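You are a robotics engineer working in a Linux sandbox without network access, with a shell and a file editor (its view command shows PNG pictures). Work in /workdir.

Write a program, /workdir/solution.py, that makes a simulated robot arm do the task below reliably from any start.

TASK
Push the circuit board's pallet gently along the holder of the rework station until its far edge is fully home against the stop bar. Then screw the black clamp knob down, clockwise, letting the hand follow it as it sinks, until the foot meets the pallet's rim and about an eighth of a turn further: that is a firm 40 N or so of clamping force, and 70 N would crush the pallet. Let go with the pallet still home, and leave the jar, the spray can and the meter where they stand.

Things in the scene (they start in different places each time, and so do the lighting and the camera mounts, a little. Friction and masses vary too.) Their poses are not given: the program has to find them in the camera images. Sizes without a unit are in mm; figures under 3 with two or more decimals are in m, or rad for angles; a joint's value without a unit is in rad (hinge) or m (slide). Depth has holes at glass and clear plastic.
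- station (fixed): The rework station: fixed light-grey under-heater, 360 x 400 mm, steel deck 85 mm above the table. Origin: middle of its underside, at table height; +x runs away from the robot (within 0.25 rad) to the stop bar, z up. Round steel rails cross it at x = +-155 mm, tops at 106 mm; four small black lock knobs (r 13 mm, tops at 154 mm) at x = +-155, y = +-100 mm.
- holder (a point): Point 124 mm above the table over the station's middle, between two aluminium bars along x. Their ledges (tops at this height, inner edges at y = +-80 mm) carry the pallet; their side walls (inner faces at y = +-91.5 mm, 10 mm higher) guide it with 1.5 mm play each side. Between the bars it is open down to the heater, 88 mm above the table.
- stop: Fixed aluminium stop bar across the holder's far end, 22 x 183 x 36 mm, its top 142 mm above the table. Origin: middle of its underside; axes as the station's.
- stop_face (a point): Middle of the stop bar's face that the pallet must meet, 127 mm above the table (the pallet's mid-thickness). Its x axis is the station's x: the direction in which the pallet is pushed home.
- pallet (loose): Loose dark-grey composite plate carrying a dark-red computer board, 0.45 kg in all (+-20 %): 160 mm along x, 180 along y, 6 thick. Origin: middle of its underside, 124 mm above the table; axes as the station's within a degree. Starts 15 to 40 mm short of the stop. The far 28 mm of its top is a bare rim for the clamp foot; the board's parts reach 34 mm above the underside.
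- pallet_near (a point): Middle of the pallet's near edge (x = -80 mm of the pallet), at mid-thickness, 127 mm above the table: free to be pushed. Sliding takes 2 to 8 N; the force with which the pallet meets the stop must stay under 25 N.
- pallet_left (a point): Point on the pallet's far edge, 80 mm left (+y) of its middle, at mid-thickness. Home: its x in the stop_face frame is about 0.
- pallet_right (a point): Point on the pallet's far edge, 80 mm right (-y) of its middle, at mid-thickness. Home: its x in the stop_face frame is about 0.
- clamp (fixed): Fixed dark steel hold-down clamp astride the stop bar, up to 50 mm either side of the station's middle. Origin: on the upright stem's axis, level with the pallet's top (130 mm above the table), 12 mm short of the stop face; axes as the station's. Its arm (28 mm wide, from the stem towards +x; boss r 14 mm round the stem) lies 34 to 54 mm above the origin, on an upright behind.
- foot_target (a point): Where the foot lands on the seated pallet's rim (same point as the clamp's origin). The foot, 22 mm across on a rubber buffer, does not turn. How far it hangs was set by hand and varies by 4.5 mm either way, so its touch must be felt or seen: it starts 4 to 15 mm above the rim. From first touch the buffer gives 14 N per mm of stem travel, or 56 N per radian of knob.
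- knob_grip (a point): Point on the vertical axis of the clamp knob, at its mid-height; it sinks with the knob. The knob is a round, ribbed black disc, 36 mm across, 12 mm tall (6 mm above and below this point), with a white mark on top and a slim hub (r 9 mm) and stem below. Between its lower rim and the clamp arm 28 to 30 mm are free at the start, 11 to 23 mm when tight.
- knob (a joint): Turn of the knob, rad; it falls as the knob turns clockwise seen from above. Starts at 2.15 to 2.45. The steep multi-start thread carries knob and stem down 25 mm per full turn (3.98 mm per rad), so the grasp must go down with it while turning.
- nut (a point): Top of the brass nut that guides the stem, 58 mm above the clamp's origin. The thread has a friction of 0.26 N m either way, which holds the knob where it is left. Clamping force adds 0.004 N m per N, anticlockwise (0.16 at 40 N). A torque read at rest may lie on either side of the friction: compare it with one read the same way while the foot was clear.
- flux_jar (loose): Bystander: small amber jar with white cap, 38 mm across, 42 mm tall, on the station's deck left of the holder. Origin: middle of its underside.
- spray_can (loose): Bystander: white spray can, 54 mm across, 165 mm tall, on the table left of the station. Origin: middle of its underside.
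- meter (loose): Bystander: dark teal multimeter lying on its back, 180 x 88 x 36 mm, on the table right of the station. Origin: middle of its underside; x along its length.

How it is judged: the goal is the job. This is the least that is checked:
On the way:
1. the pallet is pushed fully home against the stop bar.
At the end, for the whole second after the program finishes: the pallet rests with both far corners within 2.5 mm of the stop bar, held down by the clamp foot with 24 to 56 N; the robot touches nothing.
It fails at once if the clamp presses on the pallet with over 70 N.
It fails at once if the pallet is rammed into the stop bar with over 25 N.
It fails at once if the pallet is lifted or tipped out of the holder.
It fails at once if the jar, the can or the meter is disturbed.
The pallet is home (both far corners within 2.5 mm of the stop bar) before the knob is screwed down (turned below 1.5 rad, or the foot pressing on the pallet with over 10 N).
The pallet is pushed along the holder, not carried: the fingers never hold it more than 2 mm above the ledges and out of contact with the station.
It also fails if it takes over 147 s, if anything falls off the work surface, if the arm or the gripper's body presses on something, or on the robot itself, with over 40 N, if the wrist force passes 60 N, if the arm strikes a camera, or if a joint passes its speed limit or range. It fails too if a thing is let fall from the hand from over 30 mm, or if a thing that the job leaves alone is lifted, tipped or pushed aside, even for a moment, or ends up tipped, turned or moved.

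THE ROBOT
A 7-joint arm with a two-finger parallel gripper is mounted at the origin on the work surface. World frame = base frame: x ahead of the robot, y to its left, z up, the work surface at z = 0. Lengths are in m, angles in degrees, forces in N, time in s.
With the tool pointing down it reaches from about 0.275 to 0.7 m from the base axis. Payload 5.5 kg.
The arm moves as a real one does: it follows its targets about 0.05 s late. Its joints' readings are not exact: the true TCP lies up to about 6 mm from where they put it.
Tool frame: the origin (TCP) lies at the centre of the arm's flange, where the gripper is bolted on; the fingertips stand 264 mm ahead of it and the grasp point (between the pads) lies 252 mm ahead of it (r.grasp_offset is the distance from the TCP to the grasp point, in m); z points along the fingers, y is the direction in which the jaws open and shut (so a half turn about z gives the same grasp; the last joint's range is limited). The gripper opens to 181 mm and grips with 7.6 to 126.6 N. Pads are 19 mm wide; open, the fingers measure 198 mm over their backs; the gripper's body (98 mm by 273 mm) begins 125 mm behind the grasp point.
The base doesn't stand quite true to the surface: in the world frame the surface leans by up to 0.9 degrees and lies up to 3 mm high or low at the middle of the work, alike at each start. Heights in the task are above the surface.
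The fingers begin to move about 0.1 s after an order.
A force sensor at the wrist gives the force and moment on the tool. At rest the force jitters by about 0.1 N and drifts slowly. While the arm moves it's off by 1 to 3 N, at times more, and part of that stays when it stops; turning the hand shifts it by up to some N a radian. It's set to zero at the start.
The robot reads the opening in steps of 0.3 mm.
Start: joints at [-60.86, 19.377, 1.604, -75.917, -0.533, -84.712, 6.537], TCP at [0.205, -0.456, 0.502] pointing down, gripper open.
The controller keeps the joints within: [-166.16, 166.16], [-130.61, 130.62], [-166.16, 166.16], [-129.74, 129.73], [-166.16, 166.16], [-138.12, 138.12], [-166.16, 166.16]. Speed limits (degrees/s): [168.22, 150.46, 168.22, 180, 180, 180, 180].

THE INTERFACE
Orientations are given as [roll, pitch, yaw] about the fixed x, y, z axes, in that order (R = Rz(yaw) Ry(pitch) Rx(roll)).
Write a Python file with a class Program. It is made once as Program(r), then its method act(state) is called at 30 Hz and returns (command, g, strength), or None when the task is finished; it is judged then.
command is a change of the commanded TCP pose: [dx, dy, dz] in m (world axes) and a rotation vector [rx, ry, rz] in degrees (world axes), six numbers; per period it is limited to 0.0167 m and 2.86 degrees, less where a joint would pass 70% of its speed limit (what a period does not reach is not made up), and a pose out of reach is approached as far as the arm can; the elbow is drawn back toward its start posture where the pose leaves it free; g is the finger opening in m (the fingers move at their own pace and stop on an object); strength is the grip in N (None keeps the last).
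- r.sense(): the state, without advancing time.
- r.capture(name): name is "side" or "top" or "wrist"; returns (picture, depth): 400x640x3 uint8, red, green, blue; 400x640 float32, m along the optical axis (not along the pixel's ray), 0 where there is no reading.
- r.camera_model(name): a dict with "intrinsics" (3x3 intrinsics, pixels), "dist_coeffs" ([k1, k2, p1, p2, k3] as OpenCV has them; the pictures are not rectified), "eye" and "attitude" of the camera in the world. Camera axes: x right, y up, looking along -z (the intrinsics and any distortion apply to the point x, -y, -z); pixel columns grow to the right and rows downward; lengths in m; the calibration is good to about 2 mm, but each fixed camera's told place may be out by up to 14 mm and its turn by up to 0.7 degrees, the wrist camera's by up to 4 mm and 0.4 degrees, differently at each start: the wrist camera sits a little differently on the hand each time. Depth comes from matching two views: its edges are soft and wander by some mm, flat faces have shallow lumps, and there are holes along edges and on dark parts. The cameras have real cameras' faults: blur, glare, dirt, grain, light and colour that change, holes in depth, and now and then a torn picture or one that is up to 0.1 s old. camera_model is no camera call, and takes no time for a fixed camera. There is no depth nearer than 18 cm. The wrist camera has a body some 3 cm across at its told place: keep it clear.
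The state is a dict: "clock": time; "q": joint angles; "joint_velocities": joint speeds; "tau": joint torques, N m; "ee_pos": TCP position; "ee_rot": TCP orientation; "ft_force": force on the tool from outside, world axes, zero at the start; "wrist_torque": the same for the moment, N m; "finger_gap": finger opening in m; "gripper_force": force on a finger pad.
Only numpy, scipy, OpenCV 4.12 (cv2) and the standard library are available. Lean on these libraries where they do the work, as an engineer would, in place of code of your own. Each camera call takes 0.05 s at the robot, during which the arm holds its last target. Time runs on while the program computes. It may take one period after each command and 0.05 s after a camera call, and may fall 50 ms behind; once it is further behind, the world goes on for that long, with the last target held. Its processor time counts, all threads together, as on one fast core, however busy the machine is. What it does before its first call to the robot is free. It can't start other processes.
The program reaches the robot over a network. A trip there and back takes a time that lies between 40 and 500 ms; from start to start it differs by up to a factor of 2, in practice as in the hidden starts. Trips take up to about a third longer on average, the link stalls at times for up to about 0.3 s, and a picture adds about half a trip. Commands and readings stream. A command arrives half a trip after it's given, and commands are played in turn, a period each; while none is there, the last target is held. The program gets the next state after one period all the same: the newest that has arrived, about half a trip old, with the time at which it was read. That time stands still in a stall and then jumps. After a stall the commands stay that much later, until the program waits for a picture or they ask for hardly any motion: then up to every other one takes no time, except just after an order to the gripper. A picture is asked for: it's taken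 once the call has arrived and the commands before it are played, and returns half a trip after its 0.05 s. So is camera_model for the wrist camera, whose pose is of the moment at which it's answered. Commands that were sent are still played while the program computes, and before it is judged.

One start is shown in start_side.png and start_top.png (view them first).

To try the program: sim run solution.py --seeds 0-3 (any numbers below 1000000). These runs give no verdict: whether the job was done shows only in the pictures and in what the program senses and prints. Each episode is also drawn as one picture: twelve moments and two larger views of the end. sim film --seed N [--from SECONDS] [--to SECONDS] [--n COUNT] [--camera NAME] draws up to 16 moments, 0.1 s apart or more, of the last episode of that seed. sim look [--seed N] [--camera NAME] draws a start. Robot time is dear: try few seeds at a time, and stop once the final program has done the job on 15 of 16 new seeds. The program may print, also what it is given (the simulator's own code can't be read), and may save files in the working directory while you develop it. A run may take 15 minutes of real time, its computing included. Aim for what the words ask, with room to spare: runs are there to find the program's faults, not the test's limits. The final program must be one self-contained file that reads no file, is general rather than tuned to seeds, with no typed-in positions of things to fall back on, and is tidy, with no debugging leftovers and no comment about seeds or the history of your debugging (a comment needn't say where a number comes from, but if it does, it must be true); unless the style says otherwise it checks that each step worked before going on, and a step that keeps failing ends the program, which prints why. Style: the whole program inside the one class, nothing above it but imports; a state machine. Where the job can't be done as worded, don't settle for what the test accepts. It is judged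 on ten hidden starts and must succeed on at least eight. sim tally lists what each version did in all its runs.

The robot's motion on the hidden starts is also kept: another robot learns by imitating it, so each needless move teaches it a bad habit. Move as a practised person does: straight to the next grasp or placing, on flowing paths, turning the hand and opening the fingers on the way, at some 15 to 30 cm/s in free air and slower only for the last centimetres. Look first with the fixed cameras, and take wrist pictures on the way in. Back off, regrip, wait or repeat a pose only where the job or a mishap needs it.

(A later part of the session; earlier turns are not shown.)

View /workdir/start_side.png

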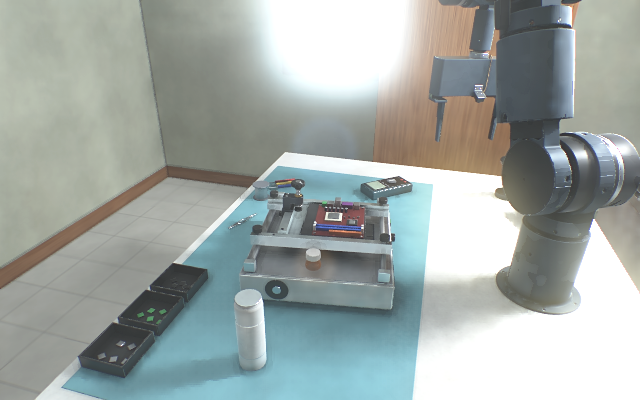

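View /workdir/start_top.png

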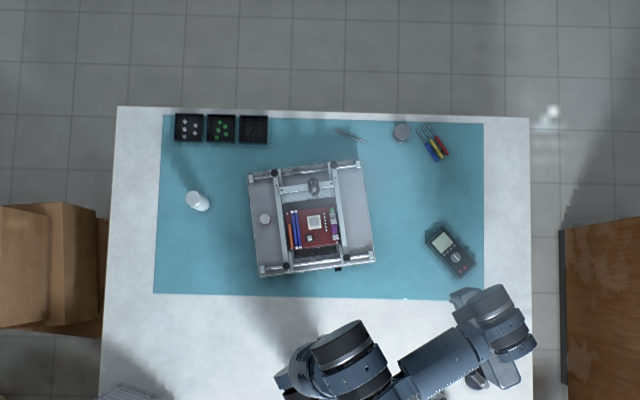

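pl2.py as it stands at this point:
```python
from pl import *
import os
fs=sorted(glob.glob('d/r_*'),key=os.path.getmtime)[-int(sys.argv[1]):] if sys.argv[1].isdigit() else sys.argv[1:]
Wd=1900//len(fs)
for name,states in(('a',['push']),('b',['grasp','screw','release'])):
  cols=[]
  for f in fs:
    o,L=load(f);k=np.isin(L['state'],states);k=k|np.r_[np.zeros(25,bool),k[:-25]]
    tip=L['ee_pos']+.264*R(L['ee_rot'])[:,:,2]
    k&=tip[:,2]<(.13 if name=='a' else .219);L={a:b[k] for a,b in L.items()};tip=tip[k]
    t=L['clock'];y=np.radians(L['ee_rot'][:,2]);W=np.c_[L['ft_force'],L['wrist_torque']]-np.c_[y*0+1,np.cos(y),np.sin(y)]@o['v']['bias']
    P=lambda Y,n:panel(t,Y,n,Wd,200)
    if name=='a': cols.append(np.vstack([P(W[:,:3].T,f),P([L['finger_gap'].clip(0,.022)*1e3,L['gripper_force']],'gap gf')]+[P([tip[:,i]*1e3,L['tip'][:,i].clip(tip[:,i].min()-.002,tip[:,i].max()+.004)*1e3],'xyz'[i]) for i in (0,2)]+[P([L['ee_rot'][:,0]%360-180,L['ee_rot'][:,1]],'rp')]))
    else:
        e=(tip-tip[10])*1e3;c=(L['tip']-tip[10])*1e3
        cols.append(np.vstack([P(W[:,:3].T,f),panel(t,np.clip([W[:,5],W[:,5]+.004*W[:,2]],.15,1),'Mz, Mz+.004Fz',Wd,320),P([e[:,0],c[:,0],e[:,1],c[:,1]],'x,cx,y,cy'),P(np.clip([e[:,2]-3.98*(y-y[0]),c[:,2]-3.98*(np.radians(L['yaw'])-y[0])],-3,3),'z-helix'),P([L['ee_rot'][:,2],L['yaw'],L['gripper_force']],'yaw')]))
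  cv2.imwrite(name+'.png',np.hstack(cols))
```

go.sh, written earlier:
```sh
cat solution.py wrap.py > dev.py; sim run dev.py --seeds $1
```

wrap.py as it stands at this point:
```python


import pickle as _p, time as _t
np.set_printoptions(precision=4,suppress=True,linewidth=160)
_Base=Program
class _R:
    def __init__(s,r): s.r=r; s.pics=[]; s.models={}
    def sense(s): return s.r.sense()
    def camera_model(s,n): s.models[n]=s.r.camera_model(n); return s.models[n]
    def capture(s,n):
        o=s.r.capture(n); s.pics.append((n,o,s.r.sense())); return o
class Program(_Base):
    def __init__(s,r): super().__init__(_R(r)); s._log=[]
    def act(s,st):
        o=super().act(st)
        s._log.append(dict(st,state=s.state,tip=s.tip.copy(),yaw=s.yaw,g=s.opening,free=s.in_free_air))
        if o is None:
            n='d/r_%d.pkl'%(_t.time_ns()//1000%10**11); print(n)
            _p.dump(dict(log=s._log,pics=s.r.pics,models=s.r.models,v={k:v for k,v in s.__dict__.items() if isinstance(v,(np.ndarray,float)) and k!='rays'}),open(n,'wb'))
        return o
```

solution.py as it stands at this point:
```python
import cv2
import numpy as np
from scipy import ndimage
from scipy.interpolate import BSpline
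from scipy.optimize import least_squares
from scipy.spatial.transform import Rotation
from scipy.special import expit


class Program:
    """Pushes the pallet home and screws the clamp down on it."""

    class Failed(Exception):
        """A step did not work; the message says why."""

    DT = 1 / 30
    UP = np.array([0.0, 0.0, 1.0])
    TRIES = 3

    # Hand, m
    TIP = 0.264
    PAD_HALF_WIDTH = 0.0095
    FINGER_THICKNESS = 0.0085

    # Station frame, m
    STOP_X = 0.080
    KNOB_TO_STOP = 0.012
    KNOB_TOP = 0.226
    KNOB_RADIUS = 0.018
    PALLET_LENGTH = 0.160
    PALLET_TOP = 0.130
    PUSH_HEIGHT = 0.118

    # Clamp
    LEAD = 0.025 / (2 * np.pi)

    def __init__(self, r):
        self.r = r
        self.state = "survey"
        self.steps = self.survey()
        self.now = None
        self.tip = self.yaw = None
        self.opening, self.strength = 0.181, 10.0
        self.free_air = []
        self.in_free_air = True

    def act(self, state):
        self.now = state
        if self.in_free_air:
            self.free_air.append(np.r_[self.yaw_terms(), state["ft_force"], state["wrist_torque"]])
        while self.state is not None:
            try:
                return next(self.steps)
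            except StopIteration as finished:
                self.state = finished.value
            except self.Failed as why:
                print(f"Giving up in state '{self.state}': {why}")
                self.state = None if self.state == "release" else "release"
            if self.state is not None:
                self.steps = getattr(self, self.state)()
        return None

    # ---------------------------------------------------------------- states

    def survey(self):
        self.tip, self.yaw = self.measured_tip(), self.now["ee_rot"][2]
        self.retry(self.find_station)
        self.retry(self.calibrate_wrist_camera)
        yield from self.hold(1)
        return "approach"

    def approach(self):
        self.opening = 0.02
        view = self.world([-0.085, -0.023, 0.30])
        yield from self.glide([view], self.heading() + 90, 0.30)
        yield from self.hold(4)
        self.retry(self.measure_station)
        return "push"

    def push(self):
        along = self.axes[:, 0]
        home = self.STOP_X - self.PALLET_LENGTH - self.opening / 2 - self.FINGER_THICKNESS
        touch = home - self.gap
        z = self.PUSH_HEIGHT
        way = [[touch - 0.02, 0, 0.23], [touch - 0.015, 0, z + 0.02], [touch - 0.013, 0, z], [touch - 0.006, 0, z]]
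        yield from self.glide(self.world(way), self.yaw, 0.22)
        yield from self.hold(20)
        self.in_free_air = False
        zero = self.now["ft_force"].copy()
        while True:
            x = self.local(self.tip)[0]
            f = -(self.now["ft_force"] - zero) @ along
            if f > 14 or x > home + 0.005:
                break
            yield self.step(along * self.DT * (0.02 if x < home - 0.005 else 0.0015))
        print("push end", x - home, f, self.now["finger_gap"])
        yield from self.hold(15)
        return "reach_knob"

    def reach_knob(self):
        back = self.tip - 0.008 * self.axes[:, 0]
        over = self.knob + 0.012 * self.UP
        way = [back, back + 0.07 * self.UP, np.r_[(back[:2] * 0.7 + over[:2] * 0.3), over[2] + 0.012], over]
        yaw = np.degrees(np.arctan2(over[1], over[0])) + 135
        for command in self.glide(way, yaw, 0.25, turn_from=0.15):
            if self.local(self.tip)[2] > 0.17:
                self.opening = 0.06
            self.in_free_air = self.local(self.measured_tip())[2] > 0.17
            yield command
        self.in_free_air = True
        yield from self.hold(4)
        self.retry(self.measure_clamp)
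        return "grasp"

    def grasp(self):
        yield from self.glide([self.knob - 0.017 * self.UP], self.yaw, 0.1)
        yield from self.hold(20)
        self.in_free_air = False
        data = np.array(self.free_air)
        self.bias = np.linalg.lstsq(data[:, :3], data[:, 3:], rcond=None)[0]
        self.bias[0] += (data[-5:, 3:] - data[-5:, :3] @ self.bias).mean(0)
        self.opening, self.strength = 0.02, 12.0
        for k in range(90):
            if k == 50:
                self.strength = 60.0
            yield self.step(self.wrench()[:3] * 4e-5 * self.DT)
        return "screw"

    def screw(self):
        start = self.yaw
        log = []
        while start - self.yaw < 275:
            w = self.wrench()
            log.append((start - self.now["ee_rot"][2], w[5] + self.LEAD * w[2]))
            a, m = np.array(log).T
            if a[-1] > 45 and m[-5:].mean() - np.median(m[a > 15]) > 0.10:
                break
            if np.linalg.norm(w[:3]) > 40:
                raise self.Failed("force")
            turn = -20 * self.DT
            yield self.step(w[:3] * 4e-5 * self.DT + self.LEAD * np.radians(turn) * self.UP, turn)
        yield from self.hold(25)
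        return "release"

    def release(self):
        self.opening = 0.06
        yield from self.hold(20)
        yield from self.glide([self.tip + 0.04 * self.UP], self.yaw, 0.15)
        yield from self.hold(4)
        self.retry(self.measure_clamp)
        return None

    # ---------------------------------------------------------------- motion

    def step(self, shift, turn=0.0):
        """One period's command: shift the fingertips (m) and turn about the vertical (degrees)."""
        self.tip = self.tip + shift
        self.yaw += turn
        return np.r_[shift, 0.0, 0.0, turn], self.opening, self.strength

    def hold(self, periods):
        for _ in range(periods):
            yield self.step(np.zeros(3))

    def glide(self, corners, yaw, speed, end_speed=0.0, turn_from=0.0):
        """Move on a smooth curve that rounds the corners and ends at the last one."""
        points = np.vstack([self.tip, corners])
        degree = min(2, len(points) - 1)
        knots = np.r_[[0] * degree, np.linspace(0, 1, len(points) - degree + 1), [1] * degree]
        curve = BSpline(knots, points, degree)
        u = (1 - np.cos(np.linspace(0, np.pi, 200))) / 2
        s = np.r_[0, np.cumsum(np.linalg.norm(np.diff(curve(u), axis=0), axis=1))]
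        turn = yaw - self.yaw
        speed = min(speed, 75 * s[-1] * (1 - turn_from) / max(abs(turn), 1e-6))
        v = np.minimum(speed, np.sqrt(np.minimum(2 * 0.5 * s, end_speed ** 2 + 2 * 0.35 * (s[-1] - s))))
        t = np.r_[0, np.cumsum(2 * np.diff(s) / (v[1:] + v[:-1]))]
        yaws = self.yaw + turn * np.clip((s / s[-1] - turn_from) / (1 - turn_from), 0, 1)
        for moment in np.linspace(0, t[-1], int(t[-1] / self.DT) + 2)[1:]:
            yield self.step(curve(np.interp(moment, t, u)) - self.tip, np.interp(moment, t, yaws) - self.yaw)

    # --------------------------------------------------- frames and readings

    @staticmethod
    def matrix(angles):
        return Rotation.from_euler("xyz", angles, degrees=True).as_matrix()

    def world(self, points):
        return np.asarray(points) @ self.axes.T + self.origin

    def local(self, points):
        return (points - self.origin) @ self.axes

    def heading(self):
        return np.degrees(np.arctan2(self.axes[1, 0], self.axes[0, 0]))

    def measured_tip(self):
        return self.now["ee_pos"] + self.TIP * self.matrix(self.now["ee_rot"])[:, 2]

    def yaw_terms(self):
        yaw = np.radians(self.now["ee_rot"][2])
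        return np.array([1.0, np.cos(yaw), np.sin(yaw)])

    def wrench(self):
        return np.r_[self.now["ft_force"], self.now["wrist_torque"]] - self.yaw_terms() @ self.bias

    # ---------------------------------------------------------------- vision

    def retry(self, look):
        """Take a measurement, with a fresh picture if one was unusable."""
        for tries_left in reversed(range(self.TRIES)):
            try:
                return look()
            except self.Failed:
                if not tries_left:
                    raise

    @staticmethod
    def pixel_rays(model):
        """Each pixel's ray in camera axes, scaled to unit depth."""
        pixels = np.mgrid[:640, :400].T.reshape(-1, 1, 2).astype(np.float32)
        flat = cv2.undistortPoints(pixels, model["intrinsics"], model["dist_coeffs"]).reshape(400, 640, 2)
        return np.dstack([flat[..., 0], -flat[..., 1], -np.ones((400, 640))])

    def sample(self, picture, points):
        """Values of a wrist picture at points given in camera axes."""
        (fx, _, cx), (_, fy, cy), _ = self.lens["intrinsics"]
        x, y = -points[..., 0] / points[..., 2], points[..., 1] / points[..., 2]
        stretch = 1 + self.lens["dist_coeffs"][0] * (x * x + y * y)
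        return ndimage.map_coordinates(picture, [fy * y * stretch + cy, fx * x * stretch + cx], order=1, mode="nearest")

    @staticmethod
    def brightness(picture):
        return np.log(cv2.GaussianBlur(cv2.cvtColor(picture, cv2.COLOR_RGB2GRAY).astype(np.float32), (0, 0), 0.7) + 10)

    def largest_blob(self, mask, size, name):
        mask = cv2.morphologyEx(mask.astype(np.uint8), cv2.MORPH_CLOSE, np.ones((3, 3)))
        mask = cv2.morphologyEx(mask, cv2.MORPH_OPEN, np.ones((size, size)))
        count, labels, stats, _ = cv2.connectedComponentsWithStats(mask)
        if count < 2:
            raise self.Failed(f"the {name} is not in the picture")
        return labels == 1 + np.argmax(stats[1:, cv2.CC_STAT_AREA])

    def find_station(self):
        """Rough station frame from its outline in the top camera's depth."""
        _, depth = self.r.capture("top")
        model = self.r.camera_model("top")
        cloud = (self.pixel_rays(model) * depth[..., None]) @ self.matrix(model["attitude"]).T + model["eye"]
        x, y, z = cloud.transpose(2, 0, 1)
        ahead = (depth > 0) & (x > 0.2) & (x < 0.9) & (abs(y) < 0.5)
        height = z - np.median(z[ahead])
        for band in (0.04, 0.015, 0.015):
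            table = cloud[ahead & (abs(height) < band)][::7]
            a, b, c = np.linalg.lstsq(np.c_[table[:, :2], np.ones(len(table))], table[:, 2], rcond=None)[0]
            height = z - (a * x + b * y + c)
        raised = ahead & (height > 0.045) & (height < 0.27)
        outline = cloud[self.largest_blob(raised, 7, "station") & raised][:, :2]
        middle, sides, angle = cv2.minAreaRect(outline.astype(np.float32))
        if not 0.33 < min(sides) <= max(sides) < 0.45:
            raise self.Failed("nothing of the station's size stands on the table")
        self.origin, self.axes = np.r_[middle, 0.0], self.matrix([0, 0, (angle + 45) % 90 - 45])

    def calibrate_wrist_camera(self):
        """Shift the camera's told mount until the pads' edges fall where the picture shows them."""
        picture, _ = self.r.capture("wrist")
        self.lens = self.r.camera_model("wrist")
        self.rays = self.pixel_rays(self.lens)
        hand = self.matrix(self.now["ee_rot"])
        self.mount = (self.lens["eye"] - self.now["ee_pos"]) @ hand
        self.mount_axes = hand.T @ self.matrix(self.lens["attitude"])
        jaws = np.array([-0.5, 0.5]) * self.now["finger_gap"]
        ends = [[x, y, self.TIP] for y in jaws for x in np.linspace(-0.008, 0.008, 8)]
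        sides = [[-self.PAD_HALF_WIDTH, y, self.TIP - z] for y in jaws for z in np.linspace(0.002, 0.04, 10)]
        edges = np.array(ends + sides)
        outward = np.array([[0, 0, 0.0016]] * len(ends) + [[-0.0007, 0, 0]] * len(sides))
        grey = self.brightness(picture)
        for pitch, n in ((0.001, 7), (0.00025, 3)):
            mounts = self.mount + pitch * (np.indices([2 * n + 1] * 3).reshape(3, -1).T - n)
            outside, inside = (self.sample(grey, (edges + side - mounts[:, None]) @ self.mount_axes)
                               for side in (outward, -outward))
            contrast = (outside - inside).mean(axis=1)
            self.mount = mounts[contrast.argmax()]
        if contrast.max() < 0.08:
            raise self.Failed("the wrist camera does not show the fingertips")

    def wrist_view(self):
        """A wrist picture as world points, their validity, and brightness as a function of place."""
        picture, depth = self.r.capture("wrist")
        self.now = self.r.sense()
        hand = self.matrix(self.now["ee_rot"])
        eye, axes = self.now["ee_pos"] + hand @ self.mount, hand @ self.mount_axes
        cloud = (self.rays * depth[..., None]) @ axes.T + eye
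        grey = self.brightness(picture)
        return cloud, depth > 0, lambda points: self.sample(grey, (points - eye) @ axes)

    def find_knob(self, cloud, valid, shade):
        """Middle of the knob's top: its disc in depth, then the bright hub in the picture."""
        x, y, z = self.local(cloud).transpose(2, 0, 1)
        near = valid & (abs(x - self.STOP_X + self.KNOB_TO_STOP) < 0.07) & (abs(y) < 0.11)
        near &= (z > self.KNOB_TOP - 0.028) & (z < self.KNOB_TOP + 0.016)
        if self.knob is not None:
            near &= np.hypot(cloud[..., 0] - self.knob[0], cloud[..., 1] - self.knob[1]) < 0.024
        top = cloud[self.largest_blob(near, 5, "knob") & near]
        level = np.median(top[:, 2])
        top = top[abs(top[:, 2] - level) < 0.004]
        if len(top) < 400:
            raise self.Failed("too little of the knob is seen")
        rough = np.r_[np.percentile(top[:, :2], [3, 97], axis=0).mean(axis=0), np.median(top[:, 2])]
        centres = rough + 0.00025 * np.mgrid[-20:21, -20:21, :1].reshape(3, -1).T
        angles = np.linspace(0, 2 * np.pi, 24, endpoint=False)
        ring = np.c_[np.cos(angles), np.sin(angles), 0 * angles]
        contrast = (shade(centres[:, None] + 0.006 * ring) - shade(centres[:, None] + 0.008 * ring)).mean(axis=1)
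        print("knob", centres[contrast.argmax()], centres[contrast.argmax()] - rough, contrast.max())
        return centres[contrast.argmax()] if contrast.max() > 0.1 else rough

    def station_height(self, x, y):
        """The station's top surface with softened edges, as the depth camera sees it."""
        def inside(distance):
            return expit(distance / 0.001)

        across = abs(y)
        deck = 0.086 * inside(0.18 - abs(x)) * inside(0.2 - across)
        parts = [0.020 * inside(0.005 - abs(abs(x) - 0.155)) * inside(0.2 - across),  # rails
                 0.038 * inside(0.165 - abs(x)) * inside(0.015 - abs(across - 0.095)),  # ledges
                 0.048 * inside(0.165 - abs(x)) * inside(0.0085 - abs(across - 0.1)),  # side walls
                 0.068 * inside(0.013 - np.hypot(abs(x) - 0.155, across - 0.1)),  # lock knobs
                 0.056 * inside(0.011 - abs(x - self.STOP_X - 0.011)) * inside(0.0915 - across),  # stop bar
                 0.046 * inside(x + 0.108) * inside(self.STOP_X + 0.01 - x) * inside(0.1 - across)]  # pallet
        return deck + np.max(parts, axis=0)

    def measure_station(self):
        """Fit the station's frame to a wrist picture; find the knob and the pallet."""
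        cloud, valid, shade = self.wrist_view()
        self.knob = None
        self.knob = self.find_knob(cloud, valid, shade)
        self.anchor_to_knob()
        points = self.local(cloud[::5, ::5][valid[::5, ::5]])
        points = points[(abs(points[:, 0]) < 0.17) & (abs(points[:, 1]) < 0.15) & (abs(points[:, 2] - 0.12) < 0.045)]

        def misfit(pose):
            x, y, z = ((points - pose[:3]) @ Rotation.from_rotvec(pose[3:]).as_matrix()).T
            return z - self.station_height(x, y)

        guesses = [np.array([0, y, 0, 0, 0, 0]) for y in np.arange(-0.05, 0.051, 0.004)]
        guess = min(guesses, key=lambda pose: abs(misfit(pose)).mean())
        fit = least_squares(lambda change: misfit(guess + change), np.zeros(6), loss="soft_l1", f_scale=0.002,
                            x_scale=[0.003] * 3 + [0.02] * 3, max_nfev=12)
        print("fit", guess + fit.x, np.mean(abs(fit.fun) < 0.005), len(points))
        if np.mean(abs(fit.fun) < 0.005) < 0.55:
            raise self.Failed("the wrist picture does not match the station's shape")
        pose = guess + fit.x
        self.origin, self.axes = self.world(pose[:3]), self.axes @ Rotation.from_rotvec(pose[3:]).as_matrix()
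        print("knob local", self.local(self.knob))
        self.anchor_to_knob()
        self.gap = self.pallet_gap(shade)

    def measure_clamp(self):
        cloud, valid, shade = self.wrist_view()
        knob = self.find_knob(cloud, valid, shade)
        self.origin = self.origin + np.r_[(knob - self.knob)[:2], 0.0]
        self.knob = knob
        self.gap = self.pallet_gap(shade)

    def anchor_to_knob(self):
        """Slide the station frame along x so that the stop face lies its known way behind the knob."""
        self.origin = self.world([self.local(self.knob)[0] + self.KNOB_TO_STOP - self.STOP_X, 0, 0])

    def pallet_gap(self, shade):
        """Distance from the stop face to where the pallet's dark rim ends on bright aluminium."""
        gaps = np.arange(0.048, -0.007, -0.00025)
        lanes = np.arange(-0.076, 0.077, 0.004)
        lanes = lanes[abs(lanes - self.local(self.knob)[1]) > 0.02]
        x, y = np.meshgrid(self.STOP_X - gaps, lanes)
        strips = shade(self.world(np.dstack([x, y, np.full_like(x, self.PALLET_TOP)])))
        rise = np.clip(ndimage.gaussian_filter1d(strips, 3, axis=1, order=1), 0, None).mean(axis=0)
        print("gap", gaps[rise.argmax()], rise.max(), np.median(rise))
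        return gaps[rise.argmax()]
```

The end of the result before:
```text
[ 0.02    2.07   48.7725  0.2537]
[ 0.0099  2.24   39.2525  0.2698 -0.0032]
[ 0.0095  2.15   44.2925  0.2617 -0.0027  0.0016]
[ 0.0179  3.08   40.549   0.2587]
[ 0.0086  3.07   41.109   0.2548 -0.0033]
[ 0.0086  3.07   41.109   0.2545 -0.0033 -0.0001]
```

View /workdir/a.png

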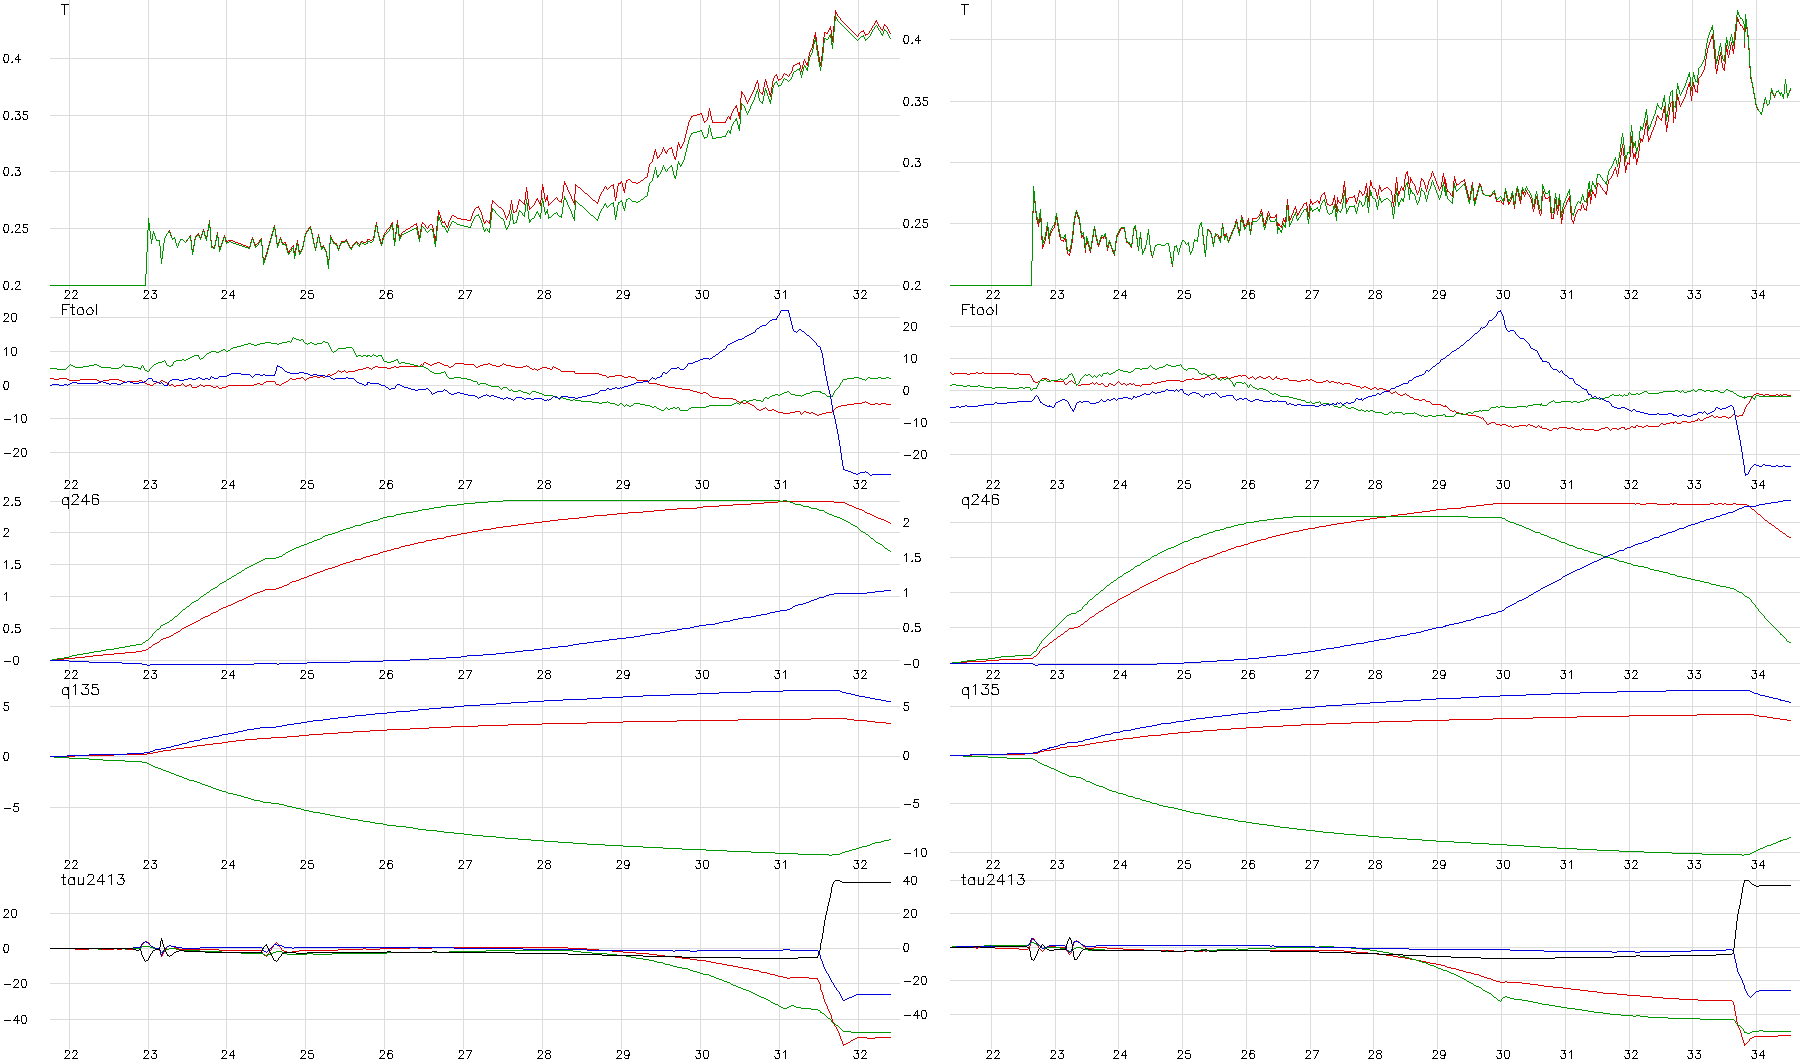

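```bash
cd /workdir; cat > ed.py <<'E'
s=open('solution.py').read()
head='''import cv2
import numpy as np
from scipy import ndimage
from scipy.interpolate import BSpline
from scipy.optimize import least_squares
from scipy.spatial.transform import Rotation
from scipy.special import expit


class Program:
    """Pushes the pallet home and screws the clamp down on it.

    States: survey > approach > push > reach_knob > sight_knob > grasp > screw > release.
    Each state is a generator that yields one command per period and returns the next state's name.
    Lengths are in m, the hand's yaw in degrees, the knob's clockwise turn in rad.
    """

    class Failed(Exception):
        """A step did not work; the message says why."""

    DT = 1 / 30
    UP = np.array([0.0, 0.0, 1.0])
    TRIES = 3
    ACCELERATION = 0.4  # m/s^2
    YAW_SPEED = 75  # degrees/s

    # Hand
    TIP = 0.264
    PAD_HALF_WIDTH = 0.0095
    FINGER_THICKNESS = 0.0085

    # Station, in its own frame
    STOP_X = 0.080
    KNOB_TO_STOP = 0.012
    KNOB_TOP = 0.226
    KNOB_WIDTH = 0.036
    PALLET_LENGTH = 0.160
    PALLET_TOP = 0.130

    # Pushing
    PUSH_HEIGHT = 0.118  # of the fingertips: below the pallet, above the rail
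    PUSH_OPENING = 0.020
    PUSH_STRENGTH = 7.6  # N; a finger loaded on its back gives way at twice this
    PUSH_OVERTRAVEL = 0.0045

    # Clamping
    KNOB_OPENING = 0.060
    KNOB_STRENGTH = 65.0  # N
    HOVER = 0.012  # fingertips above the knob's top for the last look
    GRASP_DEPTH = 0.016  # fingertips below the knob's top
    LEAD = 0.025 / (2 * np.pi)  # m/rad, and so N m per N along the stem
    THREAD_FRICTION = 0.26  # N m
    BUFFER_RATE = 56.0  # N/rad
    CLAMP_FORCE = 41.0  # N
    TURN_SPEED = 0.52  # rad/s
    MAX_TURN = 4.9  # rad
    GIVE = np.array([1e-4, 1e-4, 3e-5])  # m/s per N with which the hand yields to the knob

    def __init__(self, r):
        self.r = r
        self.state, self.steps = "survey", self.survey()
        self.setbacks = {}
        self.now = None  # newest reading
        self.tip = self.yaw = None  # commanded pose of the fingertips
        self.opening, self.strength = self.PUSH_OPENING, self.PUSH_STRENGTH
        self.lens = self.rays = self.mount = self.mount_axes = None  # wrist camera
        self.origin = self.axes = None  # station frame
        self.knob = None  # middle of the knob's top
        self.gap = None  # between pallet and stop bar
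        self.felt_home = False
        self.free_air = []  # wrist sensor readings with nothing touched
        self.bias = None  # wrist sensor offset as a function of yaw
        self.grasp_yaw = None
        self.turn_log = []  # (turn, thread torque, force along the jaws)

    def act(self, state):
        self.now = state
        if self.bias is None and state["gripper_force"] < 0.1:
            self.free_air.append(np.r_[self.yaw_terms(), state["ft_force"], state["wrist_torque"]])
        while self.state is not None:
            try:
                return next(self.steps)
            except StopIteration as finished:
                self.state = finished.value
                self.steps = self.state and getattr(self, self.state)()
            except self.Failed as why:
                print(f"Giving up in state '{self.state}': {why}")
                self.state = None
        return None

    def setback(self, why):
        """Count a failure of the present state, and give up if it keeps failing."""
        self.setbacks[self.state] = self.setbacks.get(self.state, 0) + 1
        if self.setbacks[self.state] >= self.TRIES:
            raise self.Failed(why)
        print(f"Trying again: {why}")

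    # ---------------------------------------------------------------- states

    def survey(self):
        """Find the station roughly, and the wrist camera's true place on the hand."""
        self.tip, self.yaw = self.measured_tip(), self.now["ee_rot"][2]
        self.look(self.find_station)
        self.look(self.calibrate_wrist_camera)
        yield from self.hold(1)
        return "approach"

    def approach(self):
        """Come over the holder with the jaws lined up along it, and measure it from there."""
        self.opening, self.strength = self.PUSH_OPENING, self.PUSH_STRENGTH
        yield from self.glide([self.world([-0.085, -0.023, 0.30])], self.heading() + 90, 0.30)
        yield from self.hold(4)
        self.look(self.measure_station)
        return "push"

    def push(self):
        """Slide the pallet with the back of a weakly held finger, which caps the force at the stop."""
        along = self.axes[:, 0]
        home = self.STOP_X - self.PALLET_LENGTH - self.PUSH_OPENING / 2 - self.FINGER_THICKNESS
        touch, z = home - self.gap, self.PUSH_HEIGHT
        way = [[touch - 0.016, 0, 0.23], [touch - 0.016, 0, z + 0.025], [touch - 0.014, 0, z], [touch - 0.004, 0, z]]
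        yield from self.glide(self.world(way), self.heading() + 90, 0.22, end_speed=0.03)
        self.felt_home = False
        for end in home + self.PUSH_OVERTRAVEL * np.array([1, 2]):
            while (x := self.local(self.tip)[0]) < end and not self.finger_blocked():
                yield self.step(along * self.DT * np.clip(3 * (home - x), 0.008, 0.03))
            if (yield from self.wait_for(self.finger_blocked, 1.2)):
                given_way = (self.PUSH_OPENING - self.now["finger_gap"]) / 2
                self.felt_home = self.local(self.measured_tip())[0] - given_way > home - 0.005
                print("DBG home", self.local(self.measured_tip())[0] - given_way - home, end - home)
                break
        return "reach_knob"

    def reach_knob(self):
        """Leave the pallet level, then arc over to the knob, winding the wrist up for the whole turn."""
        back = self.tip - 0.016 * self.axes[:, 0]
        over = self.knob + self.HOVER * self.UP
        crest = np.r_[back[:2], over[2] + 0.012]
        yaw = np.degrees(np.arctan2(over[1], over[0])) + 135
        for command in self.glide([back, back + 0.025 * self.UP, crest, over], yaw, 0.25, turn_from=0.2):
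            if self.tip[2] > back[2] + 0.06:
                self.opening = self.KNOB_OPENING
            yield command
        return "sight_knob"

    def sight_knob(self):
        """Measure the knob from just above it, and see that the pallet is home."""
        yield from self.hold(4)
        self.look(self.measure_clamp)
        if not self.felt_home or (self.gap is not None and self.gap > 0.002):
            self.setback("the pallet is not home against the stop bar")
            return "approach"
        return "grasp"

    def grasp(self):
        """Come down round the knob, close softly so that the hand centres on it, then grip."""
        yield from self.glide([self.knob - self.GRASP_DEPTH * self.UP], self.yaw, 0.06)
        readings = np.array(self.free_air)
        self.bias = np.linalg.lstsq(readings[:, :3], readings[:, 3:], rcond=None)[0]
        self.opening, self.strength = self.KNOB_WIDTH / 2, 12.0
        yield from self.hold(9)
        self.strength = self.KNOB_STRENGTH
        if (yield from self.wait_for(self.knob_held, 1.5)):
            return "screw"
        yield from self.let_go(self.GRASP_DEPTH + self.HOVER)
        self.setback("the fingers did not close on the knob")
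        return "sight_knob"

    def screw(self):
        """Turn and sink with the knob to a set angle past the foot's touch, which the torque shows.

        Until the foot touches, the fitted touch keeps pace with the newest reading, so however
        late the readings are, the command never runs further ahead of them than that set angle.
        """
        self.grasp_yaw = self.yaw
        squeeze = self.CLAMP_FORCE / self.BUFFER_RATE
        turn = speed = 0.0
        for _ in range(int(40 / self.DT)):
            self.log_turn()
            touch, clamping = self.fit_touch()
            left = touch + squeeze - turn
            force = self.wrench()[:3]
            load = np.linalg.norm(force)
            tight = (left <= 0 and clamping > 0.6 * self.CLAMP_FORCE) or clamping > 1.15 * self.CLAMP_FORCE
            if tight or turn > self.MAX_TURN or load > 50:
                break
            wanted = min(self.TURN_SPEED, 0.1 + left / 0.3) * np.clip((45 - load) / 15, 0, 1) if left > 0 else 0.0
            speed = min(wanted, speed + 2.0 * self.DT)
            turn += speed * self.DT
            sink = self.LEAD * speed * self.axes[:, 2]
            yield self.step((self.GIVE * force - sink) * self.DT, -np.degrees(speed * self.DT))
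        return "release"

    def release(self):
        """Let go, rise clear, and judge the clamping force from the last readings of the turn."""
        for command in self.let_go(0.04):
            self.log_turn()
            yield command
        _, clamping = self.fit_touch()
        if abs(clamping - self.CLAMP_FORCE) > 14:
            raise self.Failed(f"the turn ended with a clamping force of about {clamping:.0f} N")
        print(f"The pallet is home and clamped with about {clamping:.0f} N.")
        return None

    # ---------------------------------------------------------------- motion

    def step(self, shift, turn=0.0):
        """One period's command: shift the fingertips and turn the hand about the vertical."""
        self.tip = self.tip + shift
        self.yaw += turn
        return np.r_[shift, 0.0, 0.0, turn], self.opening, self.strength

    def hold(self, periods):
        for _ in range(periods):
            yield self.step(np.zeros(3))

    def wait_for(self, condition, seconds):
        """Hold still until the condition is met; returns whether it was met in time."""
        for _ in range(int(seconds / self.DT)):
            if condition():
                return True
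            yield from self.hold(1)
        return False

    def let_go(self, rise):
        self.opening = self.KNOB_OPENING
        if not (yield from self.wait_for(lambda: self.now["finger_gap"] > self.KNOB_WIDTH + 0.003, 3.0)):
            raise self.Failed("the fingers do not open")
        yield from self.glide([self.tip + rise * self.UP], self.yaw, 0.15)

    def glide(self, corners, yaw, speed, end_speed=0.0, turn_from=0.0):
        """Follow a curve that rounds the corners and ends at the last one.

        The hand turns to the yaw on the way, beginning at the share turn_from of the path.
        """
        points = np.vstack([self.tip, corners])
        degree = min(2, len(points) - 1)
        knots = np.r_[[0] * degree, np.linspace(0, 1, len(points) - degree + 1), [1] * degree]
        curve = BSpline(knots, points, degree)
        u = (1 - np.cos(np.linspace(0, np.pi, 300))) / 2
        s = np.r_[0, np.cumsum(np.linalg.norm(np.diff(curve(u), axis=0), axis=1))]
        bend = np.linalg.norm(np.cross(curve(u, 1), curve(u, 2)), axis=1) / np.linalg.norm(curve(u, 1), axis=1) ** 3
        turn = yaw - self.yaw
        speed = min(speed, self.YAW_SPEED * s[-1] * (1 - turn_from) / max(abs(turn), 1e-6))
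        squared = np.minimum(speed ** 2, self.ACCELERATION / (bend + 1e-9))
        squared[[0, -1]] = 0.0, end_speed ** 2
        gain = 2 * self.ACCELERATION * s
        squared = np.minimum.accumulate(squared - gain) + gain
        squared = np.minimum.accumulate((squared + gain)[::-1])[::-1] - gain
        v = np.sqrt(squared.clip(0))
        t = np.r_[0, np.cumsum(2 * np.diff(s) / (v[1:] + v[:-1]))]
        yaws = self.yaw + turn * np.clip((s / s[-1] - turn_from) / (1 - turn_from), 0, 1)
        for moment in np.linspace(0, t[-1], int(t[-1] / self.DT) + 2)[1:]:
            yield self.step(curve(np.interp(moment, t, u)) - self.tip, np.interp(moment, t, yaws) - self.yaw)

    # ---------------------------------------------------------------- frames

    @staticmethod
    def matrix(angles):
        return Rotation.from_euler("xyz", angles, degrees=True).as_matrix()

    def world(self, points):
        return np.asarray(points) @ self.axes.T + self.origin

    def local(self, points):
        return (points - self.origin) @ self.axes

    def heading(self):
        return np.degrees(np.arctan2(self.axes[1, 0], self.axes[0, 0]))

    def measured_tip(self):
        return self.now["ee_pos"] + self.TIP * self.matrix(self.now["ee_rot"])[:, 2]

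    # ----------------------------------------------------------------- touch

    def finger_blocked(self):
        return self.now["gripper_force"] > 0.8 * self.PUSH_STRENGTH

    def knob_held(self):
        return abs(self.now["finger_gap"] - self.KNOB_WIDTH) < 0.003 and self.now["gripper_force"] > 8

    def yaw_terms(self):
        yaw = np.radians(self.now["ee_rot"][2])
        return np.array([1.0, np.cos(yaw), np.sin(yaw)])

    def wrench(self):
        """Force and moment on the tool, less the sensor's offset, which turns with the hand."""
        return np.r_[self.now["ft_force"], self.now["wrist_torque"]] - self.yaw_terms() @ self.bias

    def log_turn(self):
        """Note the thread's torque while the knob is moving; leaning on the knob drives it too."""
        turn = np.radians(self.grasp_yaw - self.now["ee_rot"][2])
        last = self.turn_log[-1][0] if self.turn_log else 0.08
        if turn > last + 0.002 and self.now["gripper_force"] > 0.8 * self.KNOB_STRENGTH:
            force, moment = self.wrench().reshape(2, 3) @ self.matrix(self.now["ee_rot"])
            self.turn_log.append((turn, -moment[2] - self.LEAD * force[2], force[1]))

    def fit_touch(self):
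        """The turn at which the foot touched, and the clamping force at the newest readings.

        The torque is fitted as friction, plus side force times the grasp's offset from the
        knob's axis, plus a ramp of the buffer's slope that begins at the touch.
        """
        if not self.turn_log:
            return 0.0, 0.0
        turn, torque, side = np.array(self.turn_log).T
        if turn[-1] < 0.6:
            return turn[-1], 0.0
        touches = np.linspace(max(0.6, turn[-1] - 1.2), turn[-1], 121)
        ramps = self.LEAD * self.BUFFER_RATE * np.clip(turn[:, None] - touches, 0, None)
        # Two extra rows draw the friction towards its nominal value and the offset towards zero.
        terms = np.vstack([np.c_[np.ones_like(side), side], np.diag([1.0, 10.0])])
        excess = np.vstack([torque[:, None] - self.THREAD_FRICTION - ramps, np.zeros((2, len(touches)))])
        misfit = excess - terms @ (np.linalg.pinv(terms) @ excess)
        best = np.argmin((misfit ** 2).sum(axis=0))
        return touches[best], np.median((ramps[:, best] + misfit[:-2, best])[-7:]) / self.LEAD

    # ---------------------------------------------------------------- vision

    def look(self, measure):
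        """Take a measurement, with a fresh picture if one was unusable."""
        while True:
            try:
                return measure()
            except self.Failed as why:
                self.setback(str(why))

'''
t=s[s.index('    @staticmethod\n    def pixel_rays'):]
t=t.replace('print("','print("DBG ')
t=t.replace('''        self.anchor_to_knob()
        self.gap = self.pallet_gap(shade)
''','''        self.anchor_to_knob()
        self.gap = self.pallet_gap(shade, 0.01)
        if self.gap is None:
            raise self.Failed("the pallet's far edge is not seen")
''').replace('''        self.knob = knob
        self.gap = self.pallet_gap(shade)''','''        self.knob = knob
        self.gap = self.pallet_gap(shade, 0.02)''').replace('''    def measure_clamp(self):
''','''    def measure_clamp(self):
        """Find the knob and the pallet's gap again, from close by."""
''').replace('def pallet_gap(self, shade):','def pallet_gap(self, shade, least_contrast):').replace('on bright aluminium."""','on bright aluminium, or None."""').replace('return gaps[rise.argmax()]','return gaps[rise.argmax()] if rise.max() > least_contrast else None')
open('solution.py','w').write(head+t)
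w=open('wrap.py').read().replace(',free=s.in_free_air','').replace("dict(log=s._log,","dict(log=s._log,tl=s.turn_log,")
open('wrap.py','w').write(w)
E
python3 ed.py; sh go.sh 2-5 | grep -v drawn; python3 pl2.py 4
```

View /workdir/a.png

View /workdir/b.png

```text
seed 2: ran (25.87 s, 0.17 s of it while the program computed)
  peaks (forces smoothed over 0.04 s; joint_speed as a share of its limit): {'wrist_N': 32.12, 'joint_speed': 0.3}
  printed:
    DBG knob [ 0.6452 -0.0337  0.2316] [ 0.002  -0.0015  0.    ] 0.5427421
    DBG fit [ 0.     -0.0135  0.0054  0.0021 -0.017  -0.0125] 0.7338257768721345 3926
    DBG knob local [0.0715 0.0216 0.225 ]
    DBG gap 0.03199999999999999 0.047986157 0.00065882306
    DBG home -0.0008849011679785135 0.004500000000000004
    DBG knob [ 0.6458 -0.0316  0.231 ] [ 0.0008 -0.0013  0.    ] 0.57341856
    DBG gap -0.0020000000000000434 0.046881307 0.0028124303
    The pallet is home and clamped with about 45 N.
    d/r_15729825722.pkl
seed 3: ran (24.56 s, 0.19 s of it while the program computed)
  peaks (forces smoothed over 0.04 s; joint_speed as a share of its limit): {'wrist_N': 22.81, 'joint_speed': 0.29}
  printed:
    DBG knob [ 0.6317 -0.0567  0.2286] [ 0.002 -0.001  0.   ] 0.6077692
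    DBG fit [ 0.0017  0.0059  0.0017 -0.0042 -0.0165 -0.0234] 0.7097693703031873 3859
    DBG knob local [ 0.0702 -0.0072  0.2258]
    DBG gap 0.02249999999999998 0.039239217 0.0011360196
    DBG home -0.00012221192917458157 0.004500000000000004
    DBG knob [ 0.6322 -0.0544  0.2299] [ 0.0002 -0.0013  0.    ] 0.6246727
    DBG gap -0.001500000000000043 0.089683086 0.0026728995
    The pallet is home and clamped with about 40 N.
    d/r_15727991242.pkl
seed 4: ran (22.17 s, 0.19 s of it while the program computed)
  peaks (forces smoothed over 0.04 s; joint_speed as a share of its limit): {'wrist_N': 43.69, 'joint_speed': 0.34}
  printed:
    DBG knob [ 0.6773 -0.0363  0.2331] [ 0.0012 -0.0013  0.    ] 0.61267483
    DBG fit [ 0.0027 -0.0093  0.0074 -0.0021 -0.021  -0.0034] 0.7336 3750
    DBG knob local [ 0.0701 -0.0135  0.2243]
    DBG gap 0.019249999999999975 0.051849168 0.0026169512
    DBG home -0.00035831319710664944 0.004500000000000004
    DBG knob [ 0.6782 -0.0319  0.2317] [ 0.0005 -0.001   0.    ] 0.7056654
    DBG gap -0.0010000000000000425 0.098682925 0.0026761792
    The pallet is home and clamped with about 46 N.
    d/r_15728055463.pkl
seed 5: ran (27.08 s, 0.12 s of it while the program computed)
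  peaks (forces smoothed over 0.04 s; joint_speed as a share of its limit): {'wrist_N': 32.56, 'joint_speed': 0.33}
  printed:
    DBG knob [0.6727 0.0187 0.2326] [ 0.001  -0.0013  0.    ] 0.52254397
    DBG fit [-0.0005 -0.0136  0.0063  0.0003 -0.0142 -0.0011] 0.7130153597413096 3711
    DBG knob local [ 0.0717 -0.0125  0.2253]
    DBG gap 0.03174999999999999 0.10916556 0.0007365211
    DBG home -0.0001224962186506806 0.004500000000000004
    DBG knob [0.673  0.0232 0.2315] [ 0.0008 -0.0005  0.    ] 0.62042403
    DBG gap -0.0022500000000000436 0.093380444 0.0027039337
    The pallet is home and clamped with about 44 N.
    d/r_15729339455.pkl
4 run
```

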